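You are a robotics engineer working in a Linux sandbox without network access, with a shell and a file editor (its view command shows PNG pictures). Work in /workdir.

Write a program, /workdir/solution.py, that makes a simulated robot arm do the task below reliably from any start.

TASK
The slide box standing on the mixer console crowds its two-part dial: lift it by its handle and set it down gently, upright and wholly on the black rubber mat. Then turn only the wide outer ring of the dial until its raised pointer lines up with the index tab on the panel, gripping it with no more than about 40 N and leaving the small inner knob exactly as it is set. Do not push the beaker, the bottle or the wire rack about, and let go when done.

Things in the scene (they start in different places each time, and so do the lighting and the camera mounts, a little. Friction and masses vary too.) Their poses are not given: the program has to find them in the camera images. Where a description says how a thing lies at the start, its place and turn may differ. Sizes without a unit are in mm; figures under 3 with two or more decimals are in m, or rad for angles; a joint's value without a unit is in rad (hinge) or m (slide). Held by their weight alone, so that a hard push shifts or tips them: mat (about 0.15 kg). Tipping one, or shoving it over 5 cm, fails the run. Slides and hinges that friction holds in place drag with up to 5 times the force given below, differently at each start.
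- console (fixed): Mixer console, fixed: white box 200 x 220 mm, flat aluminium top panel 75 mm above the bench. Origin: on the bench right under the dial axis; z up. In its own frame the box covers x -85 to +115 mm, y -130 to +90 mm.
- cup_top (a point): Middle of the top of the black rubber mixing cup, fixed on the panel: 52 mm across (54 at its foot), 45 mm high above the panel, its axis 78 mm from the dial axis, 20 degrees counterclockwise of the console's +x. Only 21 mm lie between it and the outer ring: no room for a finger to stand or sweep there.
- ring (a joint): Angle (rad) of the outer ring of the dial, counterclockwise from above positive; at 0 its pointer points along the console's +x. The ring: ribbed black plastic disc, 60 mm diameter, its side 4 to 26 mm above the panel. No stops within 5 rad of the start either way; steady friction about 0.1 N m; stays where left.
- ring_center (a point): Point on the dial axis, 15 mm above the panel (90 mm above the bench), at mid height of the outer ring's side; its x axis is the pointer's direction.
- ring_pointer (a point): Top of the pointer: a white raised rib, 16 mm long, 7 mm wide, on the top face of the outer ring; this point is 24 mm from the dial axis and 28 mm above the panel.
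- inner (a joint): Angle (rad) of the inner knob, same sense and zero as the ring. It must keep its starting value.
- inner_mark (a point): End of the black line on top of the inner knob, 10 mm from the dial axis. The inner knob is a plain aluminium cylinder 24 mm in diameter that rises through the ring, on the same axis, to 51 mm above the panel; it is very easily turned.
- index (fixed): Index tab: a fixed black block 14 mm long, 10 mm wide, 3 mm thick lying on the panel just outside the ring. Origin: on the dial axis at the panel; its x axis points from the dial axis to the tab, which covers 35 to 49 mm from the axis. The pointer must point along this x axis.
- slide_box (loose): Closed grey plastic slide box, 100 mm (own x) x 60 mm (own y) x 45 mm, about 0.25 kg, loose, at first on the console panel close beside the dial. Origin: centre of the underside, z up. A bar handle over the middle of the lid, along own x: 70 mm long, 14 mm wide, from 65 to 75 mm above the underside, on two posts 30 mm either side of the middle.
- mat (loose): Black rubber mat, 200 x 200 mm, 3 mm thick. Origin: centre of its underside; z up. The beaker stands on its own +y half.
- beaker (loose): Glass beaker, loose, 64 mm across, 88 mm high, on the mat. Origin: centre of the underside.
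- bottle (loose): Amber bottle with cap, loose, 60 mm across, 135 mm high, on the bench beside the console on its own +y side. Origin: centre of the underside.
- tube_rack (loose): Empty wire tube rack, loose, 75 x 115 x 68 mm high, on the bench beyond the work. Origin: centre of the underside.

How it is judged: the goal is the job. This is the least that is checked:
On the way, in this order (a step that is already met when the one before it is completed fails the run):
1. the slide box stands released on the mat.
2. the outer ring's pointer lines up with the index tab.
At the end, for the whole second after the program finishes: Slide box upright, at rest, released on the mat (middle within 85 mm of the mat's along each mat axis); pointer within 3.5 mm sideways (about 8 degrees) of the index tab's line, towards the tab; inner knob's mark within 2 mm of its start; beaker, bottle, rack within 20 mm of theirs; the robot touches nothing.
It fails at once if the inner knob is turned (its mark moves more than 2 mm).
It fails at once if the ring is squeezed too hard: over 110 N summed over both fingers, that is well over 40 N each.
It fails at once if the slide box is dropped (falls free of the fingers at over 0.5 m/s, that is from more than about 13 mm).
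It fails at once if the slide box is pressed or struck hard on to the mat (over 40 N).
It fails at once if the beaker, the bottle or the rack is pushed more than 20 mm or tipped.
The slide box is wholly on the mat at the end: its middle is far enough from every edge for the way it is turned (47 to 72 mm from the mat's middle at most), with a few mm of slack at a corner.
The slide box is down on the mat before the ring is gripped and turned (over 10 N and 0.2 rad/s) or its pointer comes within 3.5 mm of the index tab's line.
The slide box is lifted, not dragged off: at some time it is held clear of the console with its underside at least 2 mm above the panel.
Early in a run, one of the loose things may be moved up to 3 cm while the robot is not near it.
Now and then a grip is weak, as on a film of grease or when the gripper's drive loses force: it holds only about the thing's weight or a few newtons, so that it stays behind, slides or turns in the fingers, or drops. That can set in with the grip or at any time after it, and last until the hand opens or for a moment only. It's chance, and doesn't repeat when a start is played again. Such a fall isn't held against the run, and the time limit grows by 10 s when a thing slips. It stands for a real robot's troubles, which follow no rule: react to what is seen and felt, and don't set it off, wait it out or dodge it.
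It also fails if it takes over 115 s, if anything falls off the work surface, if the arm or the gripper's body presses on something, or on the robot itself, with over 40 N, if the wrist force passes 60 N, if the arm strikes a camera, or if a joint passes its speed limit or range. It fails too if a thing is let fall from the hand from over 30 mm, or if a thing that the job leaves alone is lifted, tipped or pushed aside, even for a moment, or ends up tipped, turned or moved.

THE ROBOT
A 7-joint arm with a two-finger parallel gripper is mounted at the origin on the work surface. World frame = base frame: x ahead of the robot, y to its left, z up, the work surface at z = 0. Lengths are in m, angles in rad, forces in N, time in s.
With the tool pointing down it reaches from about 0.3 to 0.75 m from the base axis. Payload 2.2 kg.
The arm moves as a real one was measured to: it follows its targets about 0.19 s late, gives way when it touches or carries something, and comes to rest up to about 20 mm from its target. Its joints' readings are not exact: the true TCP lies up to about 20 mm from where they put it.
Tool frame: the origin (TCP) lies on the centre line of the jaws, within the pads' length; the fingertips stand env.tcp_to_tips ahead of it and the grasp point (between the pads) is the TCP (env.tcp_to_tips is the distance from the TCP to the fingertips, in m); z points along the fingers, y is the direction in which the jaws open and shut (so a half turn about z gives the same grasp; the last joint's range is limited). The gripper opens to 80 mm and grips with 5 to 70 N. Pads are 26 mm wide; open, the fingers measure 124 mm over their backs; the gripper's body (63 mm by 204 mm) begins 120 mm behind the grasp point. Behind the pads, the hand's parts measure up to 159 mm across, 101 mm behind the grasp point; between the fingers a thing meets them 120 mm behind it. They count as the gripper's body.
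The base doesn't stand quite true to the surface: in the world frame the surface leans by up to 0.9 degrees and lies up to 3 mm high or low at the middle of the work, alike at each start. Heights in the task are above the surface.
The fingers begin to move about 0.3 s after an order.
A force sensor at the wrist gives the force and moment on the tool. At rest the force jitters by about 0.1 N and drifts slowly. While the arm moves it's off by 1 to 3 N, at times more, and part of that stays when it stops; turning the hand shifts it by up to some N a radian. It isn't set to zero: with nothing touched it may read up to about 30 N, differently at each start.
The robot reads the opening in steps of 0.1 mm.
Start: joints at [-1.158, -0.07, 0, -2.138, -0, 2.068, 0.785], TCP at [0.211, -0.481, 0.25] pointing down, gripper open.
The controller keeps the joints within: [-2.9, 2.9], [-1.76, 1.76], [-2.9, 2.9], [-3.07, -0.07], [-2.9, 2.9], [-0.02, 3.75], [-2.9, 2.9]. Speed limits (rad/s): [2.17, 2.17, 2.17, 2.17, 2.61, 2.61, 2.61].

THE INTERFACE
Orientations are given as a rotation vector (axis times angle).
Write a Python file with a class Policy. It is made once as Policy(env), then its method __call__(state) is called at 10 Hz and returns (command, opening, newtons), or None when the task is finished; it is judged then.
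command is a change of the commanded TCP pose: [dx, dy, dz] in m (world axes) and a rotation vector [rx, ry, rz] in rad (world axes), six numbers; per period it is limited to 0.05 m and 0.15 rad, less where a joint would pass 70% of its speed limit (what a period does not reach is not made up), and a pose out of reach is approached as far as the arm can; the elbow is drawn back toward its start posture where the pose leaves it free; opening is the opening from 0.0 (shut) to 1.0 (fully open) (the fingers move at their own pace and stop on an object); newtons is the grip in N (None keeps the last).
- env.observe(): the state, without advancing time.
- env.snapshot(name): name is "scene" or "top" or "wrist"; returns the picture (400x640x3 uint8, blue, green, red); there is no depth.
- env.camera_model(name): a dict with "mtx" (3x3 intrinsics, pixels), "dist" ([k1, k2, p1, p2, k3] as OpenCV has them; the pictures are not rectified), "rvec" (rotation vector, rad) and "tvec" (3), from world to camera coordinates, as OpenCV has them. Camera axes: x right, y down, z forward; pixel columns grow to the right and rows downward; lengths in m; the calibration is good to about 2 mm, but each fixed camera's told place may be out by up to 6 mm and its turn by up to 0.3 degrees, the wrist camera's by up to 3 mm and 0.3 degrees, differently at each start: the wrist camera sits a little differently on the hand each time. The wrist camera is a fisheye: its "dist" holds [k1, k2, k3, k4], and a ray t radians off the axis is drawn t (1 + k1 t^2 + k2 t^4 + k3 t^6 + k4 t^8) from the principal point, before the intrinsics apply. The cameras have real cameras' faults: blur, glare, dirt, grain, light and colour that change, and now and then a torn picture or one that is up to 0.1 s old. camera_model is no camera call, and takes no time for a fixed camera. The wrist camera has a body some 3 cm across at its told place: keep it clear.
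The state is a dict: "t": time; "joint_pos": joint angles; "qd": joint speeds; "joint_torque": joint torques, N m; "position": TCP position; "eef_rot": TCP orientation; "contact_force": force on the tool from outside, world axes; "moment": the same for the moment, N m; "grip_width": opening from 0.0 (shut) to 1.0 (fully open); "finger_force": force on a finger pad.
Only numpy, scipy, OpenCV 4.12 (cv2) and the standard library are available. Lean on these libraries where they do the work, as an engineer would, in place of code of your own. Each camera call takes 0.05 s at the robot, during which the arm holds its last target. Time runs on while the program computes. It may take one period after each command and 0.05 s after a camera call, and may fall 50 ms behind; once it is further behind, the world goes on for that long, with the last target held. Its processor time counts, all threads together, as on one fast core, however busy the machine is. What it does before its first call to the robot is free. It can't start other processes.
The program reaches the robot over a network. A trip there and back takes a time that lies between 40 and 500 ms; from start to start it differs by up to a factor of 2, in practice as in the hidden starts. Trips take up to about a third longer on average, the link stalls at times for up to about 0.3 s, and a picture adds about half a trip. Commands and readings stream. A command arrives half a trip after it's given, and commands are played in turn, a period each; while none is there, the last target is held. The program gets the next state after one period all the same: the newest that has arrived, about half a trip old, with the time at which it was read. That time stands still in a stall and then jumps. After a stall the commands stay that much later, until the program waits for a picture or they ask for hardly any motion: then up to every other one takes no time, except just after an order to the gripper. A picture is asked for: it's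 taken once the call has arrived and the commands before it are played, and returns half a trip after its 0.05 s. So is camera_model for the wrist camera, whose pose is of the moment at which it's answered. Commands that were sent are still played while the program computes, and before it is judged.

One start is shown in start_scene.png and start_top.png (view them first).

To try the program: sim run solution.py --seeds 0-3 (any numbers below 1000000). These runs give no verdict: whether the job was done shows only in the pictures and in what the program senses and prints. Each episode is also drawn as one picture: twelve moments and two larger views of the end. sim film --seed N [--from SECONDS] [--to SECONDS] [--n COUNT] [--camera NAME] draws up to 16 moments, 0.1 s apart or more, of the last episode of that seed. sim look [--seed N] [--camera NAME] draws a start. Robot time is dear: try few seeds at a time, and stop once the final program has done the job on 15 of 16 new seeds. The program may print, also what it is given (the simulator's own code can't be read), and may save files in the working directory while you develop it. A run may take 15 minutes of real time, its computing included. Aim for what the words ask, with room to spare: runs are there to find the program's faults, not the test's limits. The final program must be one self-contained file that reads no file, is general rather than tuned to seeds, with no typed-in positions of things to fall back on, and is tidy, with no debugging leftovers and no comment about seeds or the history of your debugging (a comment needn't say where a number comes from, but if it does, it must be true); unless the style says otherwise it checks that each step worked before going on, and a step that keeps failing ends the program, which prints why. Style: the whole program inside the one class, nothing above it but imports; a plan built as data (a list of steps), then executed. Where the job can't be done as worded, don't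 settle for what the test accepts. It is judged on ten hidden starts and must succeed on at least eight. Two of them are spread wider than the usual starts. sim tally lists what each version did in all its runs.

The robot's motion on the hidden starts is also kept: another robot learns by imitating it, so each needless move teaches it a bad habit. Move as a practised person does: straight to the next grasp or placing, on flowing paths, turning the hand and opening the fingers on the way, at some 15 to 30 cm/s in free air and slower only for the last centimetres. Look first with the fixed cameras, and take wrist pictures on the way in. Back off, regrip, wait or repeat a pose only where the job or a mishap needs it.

```bash
cd /workdir; ls -la; sim --help; nproc; python3 -c "import cv2,scipy,numpy;print(cv2.__version__,scipy.__version__,numpy.__version__)"
```

View /workdir/start_scene.png

View /workdir/start_top.png

```text
total 564
drwxr-xr-x  3 agent agent   4096 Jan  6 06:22 .
drwxr-xr-x 23 root  root    4096 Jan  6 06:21 ..
drwxr-xr-x  2 agent agent   4096 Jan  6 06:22 pics
-rw-r--r--  1 agent agent 424531 Jan  1  1970 start_scene.png
-rw-r--r--  1 agent agent 137548 Jan  1  1970 start_top.png
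usage: sim [-h] {run,look,film,tally} ...

positional arguments:
  {run,look,film,tally}

options:
  -h, --help            show this help message and exit
4
4.12.0 1.16.1 2.3.5
```

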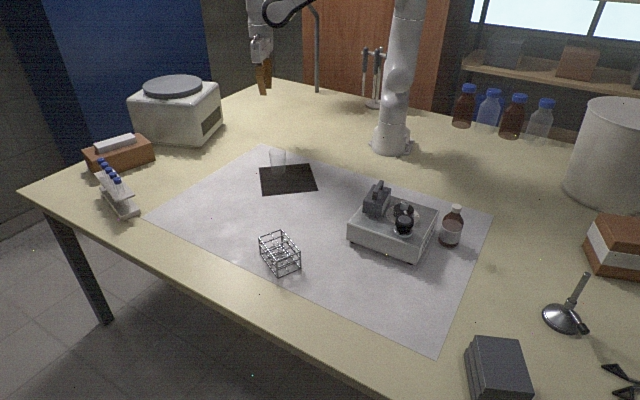

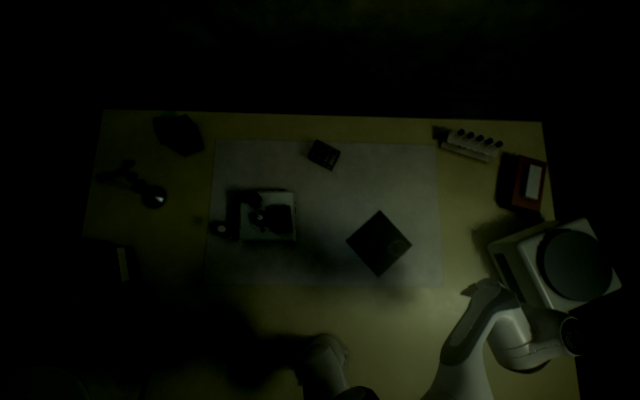

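```bash
cd /workdir; for c in run look film tally; do sim $c --help; done; ls pics; sim look --seed 1; sim look --seed 1 --camera wrist
```

```text
usage: sim run [-h] [--seeds SEEDS] [--film] program

positional arguments:
  program

options:
  -h, --help     show this help message and exit
  --seeds SEEDS
  --film
usage: sim look [-h] [--seed SEED] [--camera CAMERA]

options:
  -h, --help       show this help message and exit
  --seed SEED
  --camera CAMERA
usage: sim film [-h] [--seed SEED] [--from START] [--to STOP] [--n N]
                [--camera CAMERA]

options:
  -h, --help       show this help message and exit
  --seed SEED
  --from START
  --to STOP
  --n N
  --camera CAMERA
usage: sim tally [-h] [program]

positional arguments:
  program

options:
  -h, --help  show this help message and exit
picture: /workdir/pics/look_1.png
picture: /workdir/pics/look_2.png
```

View /workdir/pics/look_1.png

View /workdir/pics/look_2.png

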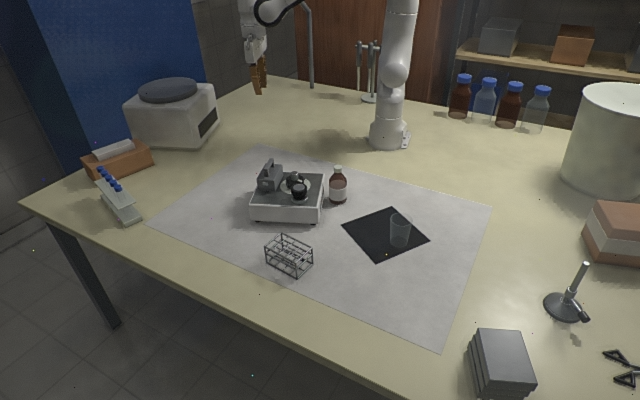

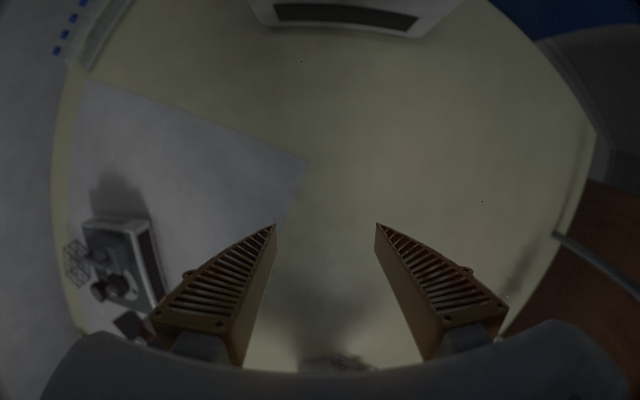

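```bash
cd /workdir; mkdir -p data; cat > probe0.py <<'E'
import numpy as np, pickle, os, time
class Policy:
    def __init__(s, env):
        s.env=env
    def __call__(s, st):
        e=s.env; d={'st':st,'tips':e.tcp_to_tips}
        for n in ['scene','top','wrist']:
            d[n]=e.snapshot(n); d[n+'_m']=e.camera_model(n); print(n,e.observe()['t'])
        d['scene2']=e.snapshot('scene'); d['top2']=e.snapshot('top')
        k=int(time.time()*1000)
        pickle.dump(d,open(f'data/p0_{k}.pkl','wb'))
        print(k,st,e.tcp_to_tips,[d[n+'_m'] for n in ['scene','top','wrist']], [a for a in dir(e) if a[0]!='_'])
        return None
E
time sim run probe0.py --seeds 0-1
```

```text
seed 0: ran (3.43 s)
  peaks (forces smoothed over 0.04 s; joint_speed as a share of its limit): {'wrist_N': 0.07, 'joint_speed': 0.0}
  printed:
    scene 0.2667
    top 0.6583
    wrist 1.275
    1799216581833 {'t': 0.0, 'joint_pos': array([-1.15800629e+00, -6.65586586e-02,  1.23125179e-05, -2.13877868e+00,
           -2.02460090e-07,  2.06818806e+00,  7.85012148e-01]), 'qd': array([-0.000673  , -0.0003139 , -0.00019979,  0.00032138,  0.00086697,
            0.00055598, -0.00019421]), 'joint_torque': array([ -0.11270273, -28.17642428,  -0.14174428,  23.09578882,
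             0.5638512 ,   2.50034289,   0.03621684]), 'position': array([ 0.21041844, -0.48044392,  0.2479001 ]), 'eef_rot': array([-2.62769041,  1.71783804,  0.00529828]), 'contact_force': array([  4.97694217,   9.70486486, -16.26452663]), 'moment': array([ 0.28685686, -0.01260013,  0.07833638]), 'finger_force': 0.0, 'grip_width': 0.9994285714285713} 0.019 [{'mtx': array([[391.65,   0.  , 327.07],
           [  0.  , 391.16, 201.83],
           [  0.  ,   0.  ,   1.  ]]), 'dist': array([-0.05285,  0.06207,  0.00023,  0.00036, -0.02104]), 'rvec': array([ 1.24575634,  2.0918738 , -1.04971558]), 'tvec': array([ 0.22373583, -0.22517203,  1.68855285])}, {'mtx': array([[291.72777778,   0.        , 318.5       ],
           [  0.        , 291.72777778, 200.09444444],
           [  0.        ,   0.        ,   1.        ]]), 'dist': array([0., 0., 0., 0., 0.]), 'rvec': array([ 2.1293958 , -2.10884453,  0.18035848]), 'tvec': array([0.04060317, 0.58060968, 1.15001898])}, {'mtx': array([[248.5  ,   0.   , 316.248],
           [  0.   , 248.508, 202.588],
           [  0.   ,   0.   ,   1.   ]]), 'dist': array([-0.02451, -0.00063,  0.00284, -0.00151]), 'rvec': array([-0.62691722,  2.99616939,  0.40622296]), 'tvec': array([0.01107604, 0.47208302, 0.55926344])}] ['Unreachable', 'camera_model', 'observe', 'snapshot', 'tcp_to_tips']
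seed 1: ran (3.65 s)
  peaks (forces smoothed over 0.04 s; joint_speed as a share of its limit): {'wrist_N': 0.07, 'joint_speed': 0.0}
  printed:
    scene 0.275
    top 0.725
    wrist 1.4
    1799216580484 {'t': 0.0, 'joint_pos': array([-1.15799847e+00, -6.65514958e-02,  1.41271543e-06, -2.13878646e+00,
            2.00540228e-06,  2.06820873e+00,  7.84996700e-01]), 'qd': array([-5.85705882e-04, -9.21975618e-05,  9.39137224e-04,  8.37816156e-04,
            9.41908798e-04,  1.02848172e-04, -2.31829790e-05]), 'joint_torque': array([ -0.10784198, -28.14025569,  -0.12435672,  23.13884349,
             0.59606973,   2.51423416,   0.03565054]), 'position': array([ 0.21041839, -0.48044645,  0.24789454]), 'eef_rot': array([-2.62770089,  1.71782364,  0.00528844]), 'contact_force': array([ 1.48366758, -9.15269601, -4.19135069]), 'moment': array([ 0.02027934, -0.00713731,  0.00633727]), 'finger_force': 0.0, 'grip_width': 0.9994285714285713} 0.019 [{'mtx': array([[391.65,   0.  , 327.07],
           [  0.  , 391.16, 201.83],
           [  0.  ,   0.  ,   1.  ]]), 'dist': array([-0.05285,  0.06207,  0.00023,  0.00036, -0.02104]), 'rvec': array([ 1.25330102,  2.12972107, -1.06155915]), 'tvec': array([ 0.2523487 , -0.25752336,  1.67287319])}, {'mtx': array([[291.72777778,   0.        , 318.5       ],
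           [  0.        , 291.72777778, 200.09444444],
           [  0.        ,   0.        ,   1.        ]]), 'dist': array([0., 0., 0., 0., 0.]), 'rvec': array([ 2.14413128, -2.11123855,  0.21461479]), 'tvec': array([0.02807597, 0.58328284, 1.13032368])}, {'mtx': array([[248.5  ,   0.   , 316.248],
           [  0.   , 248.508, 202.588],
           [  0.   ,   0.   ,   1.   ]]), 'dist': array([-0.02451, -0.00063,  0.00284, -0.00151]), 'rvec': array([-0.62691707,  2.99616949,  0.40622241]), 'tvec': array([0.01107687, 0.4720828 , 0.55926536])}] ['Unreachable', 'camera_model', 'observe', 'snapshot', 'tcp_to_tips']
2 run

real	0m11.390s
user	0m0.059s
sys	0m0.013s
```

```bash
cd /workdir; ls pics data; cat > v0.py <<'E'
import pickle,glob,numpy as np,cv2
from scipy.spatial.transform import Rotation as R
np.set_printoptions(precision=4,suppress=True)
rows=[]
for f in sorted(glob.glob('data/p0_*')):
    d=pickle.load(open(f,'rb'))
    for n in ['scene','top','wrist']:
        m=d[n+'_m'];Rm=R.from_rotvec(m['rvec']).as_matrix();c=-Rm.T@m['tvec'];print(n,c,Rm[2])
    Rt=R.from_rotvec(d['st']['eef_rot']).as_matrix()
    print('cam in tool',Rt.T@(c-d['st']['position']),'\n',Rt.T@Rm.T,'\n',Rt)
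    t=d['top'][110:310,170:490].astype(float); t=(np.clip(t/np.percentile(t,99),0,1)**.6*255).astype(np.uint8)
    s=d['scene'][130:330,180:500]
    rows.append(np.hstack([cv2.resize(x,None,fx=3,fy=3,interpolation=cv2.INTER_CUBIC) for x in (s,t)]))
cv2.imwrite('v.png',np.vstack(rows))
E
python3 v0.py; for s in 2 3 4 5 6 7 8 9; do sim look --seed $s --camera top; sim look --seed $s; done
```

View /workdir/v.png

```text
data:
p0_1799216580484.pkl
p0_1799216581833.pkl

pics:
look_1.png
look_2.png
scene [1.4222 0.5073 0.8053] [-0.6953 -0.3901 -0.6036]
top [0.3601 0.0497 1.2192] [ 0.1879 -0.0107 -0.9821]
wrist [ 0.2517 -0.549   0.4136] [-0.1055  0.2442 -0.964 ]
cam in tool [ 0.0787 -0.0103 -0.166 ] 
 [[-0.0004 -0.965  -0.2621]
 [ 1.     -0.0001 -0.0014]
 [ 0.0013 -0.2621  0.965 ]] 
 [[ 0.4012 -0.916  -0.0016]
 [-0.916  -0.4012  0.0037]
 [-0.004  -0.     -1.    ]]
scene [1.438  0.4866 0.8045] [-0.7216 -0.3667 -0.5872]
top [0.3608 0.0288 1.2371] [ 0.1823  0.0145 -0.9831]
wrist [ 0.2517 -0.549   0.4136] [-0.1055  0.2442 -0.964 ]
cam in tool [ 0.0787 -0.0103 -0.166 ] 
 [[-0.0004 -0.965  -0.2621]
 [ 1.     -0.0001 -0.0014]
 [ 0.0013 -0.2621  0.965 ]] 
 [[ 0.4012 -0.916  -0.0016]
 [-0.916  -0.4012  0.0037]
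 [-0.004   0.     -1.    ]]
picture: /workdir/pics/look_3.png
picture: /workdir/pics/look_4.png
picture: /workdir/pics/look_5.png
picture: /workdir/pics/look_6.png
picture: /workdir/pics/look_7.png
picture: /workdir/pics/look_8.png
picture: /workdir/pics/look_9.png
picture: /workdir/pics/look_10.png
picture: /workdir/pics/look_11.png
picture: /workdir/pics/look_12.png
picture: /workdir/pics/look_13.png
picture: /workdir/pics/look_14.png
picture: /workdir/pics/look_15.png
picture: /workdir/pics/look_16.png
picture: /workdir/pics/look_17.png
picture: /workdir/pics/look_18.png
```

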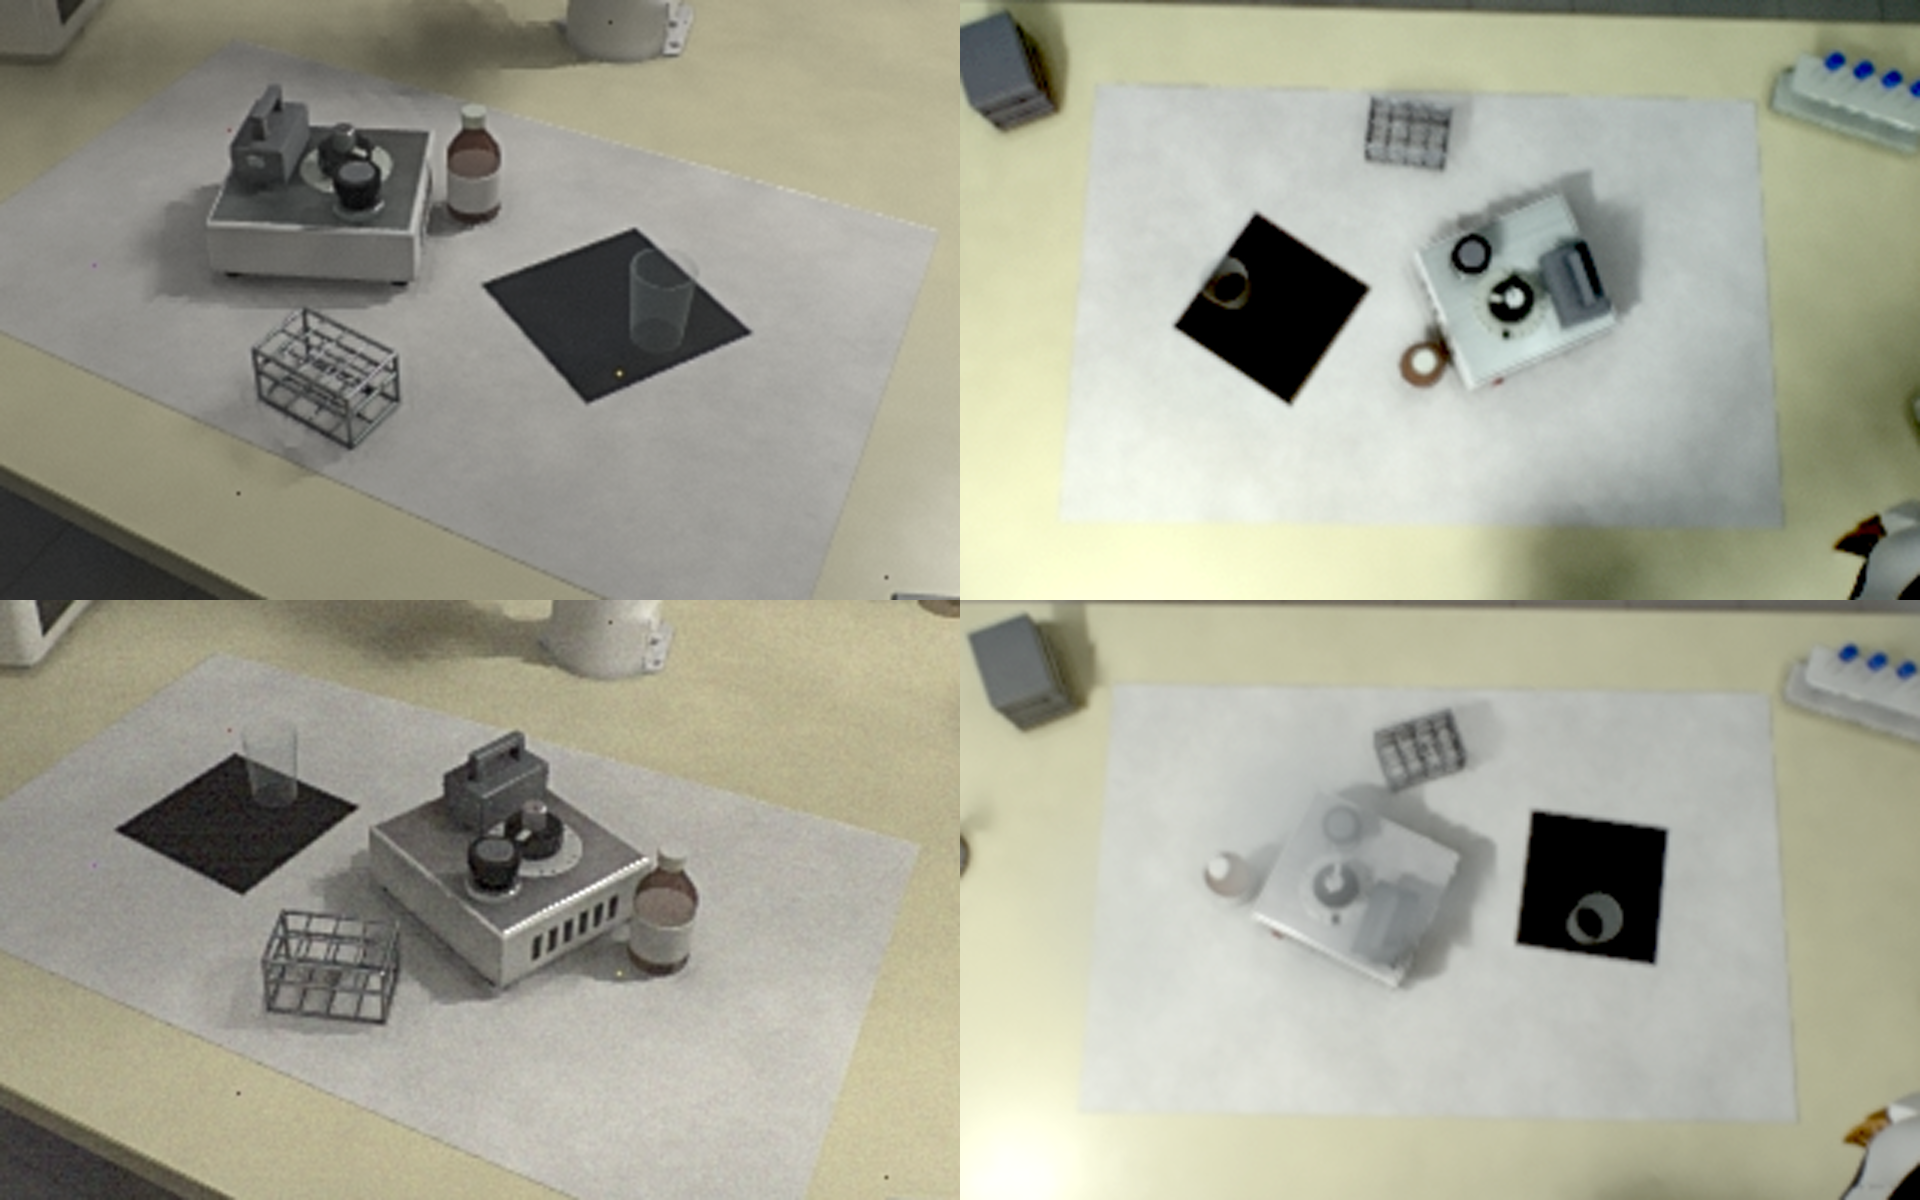

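```bash
cd /workdir; cat > v1.py <<'E'
import cv2,numpy as np
rows=[]
for i in range(3,19,2):
    t=cv2.imread(f'pics/look_{i}.png')[120:310,180:480]; s=cv2.imread(f'pics/look_{i+1}.png')[130:320,190:490]
    rows.append(cv2.resize(np.hstack([t,s]),None,fx=1.6,fy=1.6,interpolation=cv2.INTER_CUBIC))
cv2.imwrite('v.png',np.hstack([np.vstack(rows[:4]),np.vstack(rows[4:])]))
E
python3 v1.py
```

View /workdir/v.png

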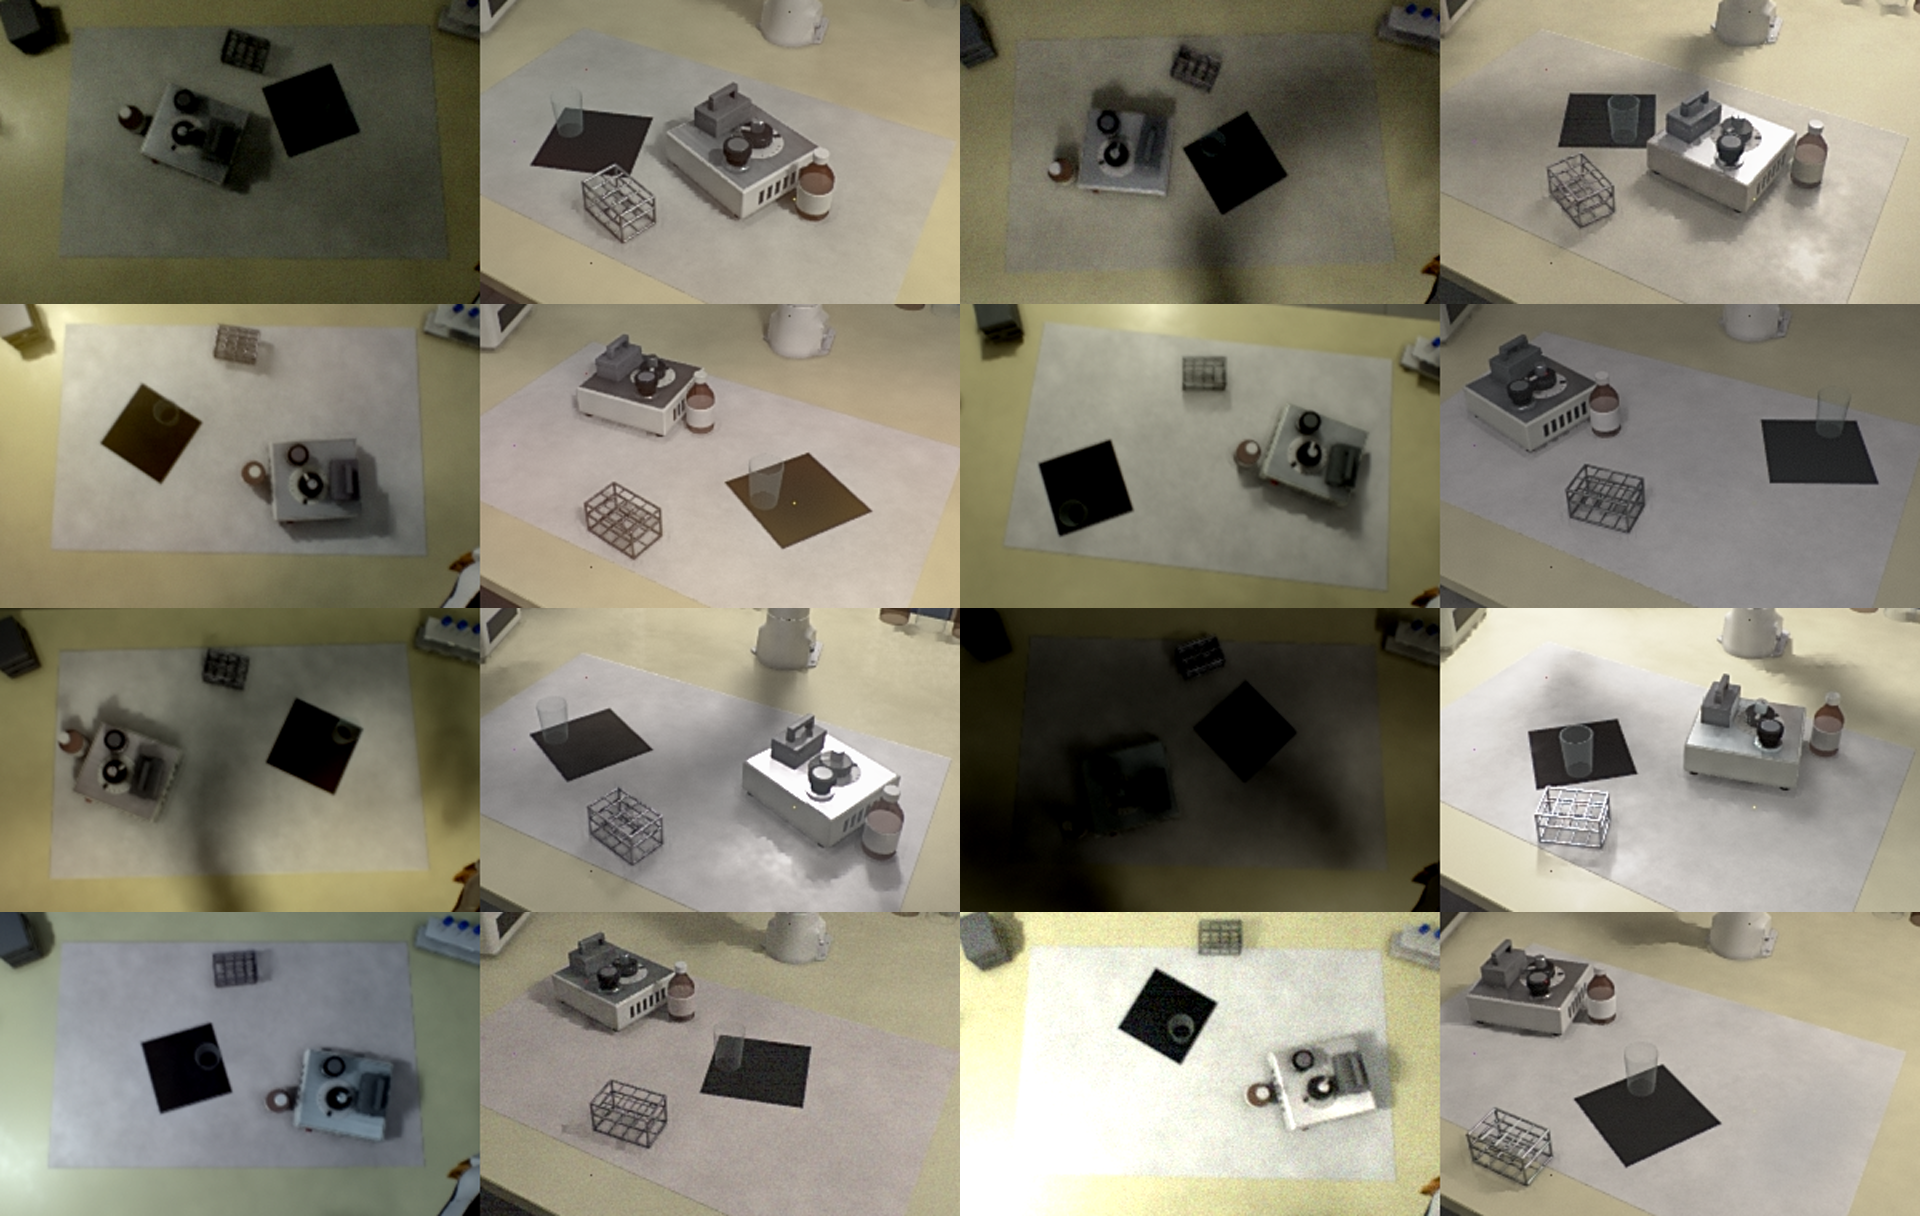

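```bash
cd /workdir; rm data/*; cat > probe0.py <<'E'
import numpy as np, pickle, os, time
class Policy:
    def __init__(s, env):
        s.env=env
    def __call__(s, st):
        e=s.env; d={'st':st}
        for n in ['scene','top','wrist']:
            d[n]=e.snapshot(n); d[n+'_m']=e.camera_model(n)
        k=int(time.time()*1000)
        pickle.dump(d,open(f'data/p0_{k}.pkl','wb'))
        print('KEY',k)
        return None
E
sim run probe0.py --seeds 0-15 > log0.txt; python3 - <<'E'
import re,os
t=open('log0.txt').read()
for s,k in re.findall(r'seed (\d+):.*?KEY (\d+)',t,re.S): os.rename(f'data/p0_{k}.pkl',f'data/s{int(s):03d}.pkl')
E
ls data; grep ran log0.txt; cat > v1.py <<'E'
import cv2,numpy as np,pickle
rows=[]
for i in range(10,16):
    d=pickle.load(open(f'data/s{i:03d}.pkl','rb'))
    t=d['top'][120:310,180:480]; s=d['scene'][130:320,190:490]
    rows.append(cv2.resize(np.hstack([t,s]),None,fx=1.6,fy=1.6,interpolation=cv2.INTER_CUBIC))
cv2.imwrite('v.png',np.hstack([np.vstack(rows[:3]),np.vstack(rows[3:])]))
E
python3 v1.py
```

View /workdir/v.png

```text
s000.pkl
s001.pkl
s002.pkl
s003.pkl
s004.pkl
s005.pkl
s006.pkl
s007.pkl
s008.pkl
s009.pkl
s010.pkl
s011.pkl
s012.pkl
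s013.pkl
s014.pkl
s015.pkl
seed 0: ran (2.68 s)
seed 1: ran (2.82 s)
seed 2: ran (2.33 s)
seed 3: ran (2.87 s)
seed 4: ran (2.73 s)
seed 5: ran (2.43 s)
seed 6: ran (2.57 s)
seed 7: ran (2.36 s)
seed 8: ran (2.53 s)
seed 9: ran (2.67 s)
seed 10: ran (2.19 s)
seed 11: ran (2.4 s)
seed 12: ran (2.33 s)
seed 13: ran (2.18 s)
seed 14: ran (2.23 s)
seed 15: ran (2.75 s)
```

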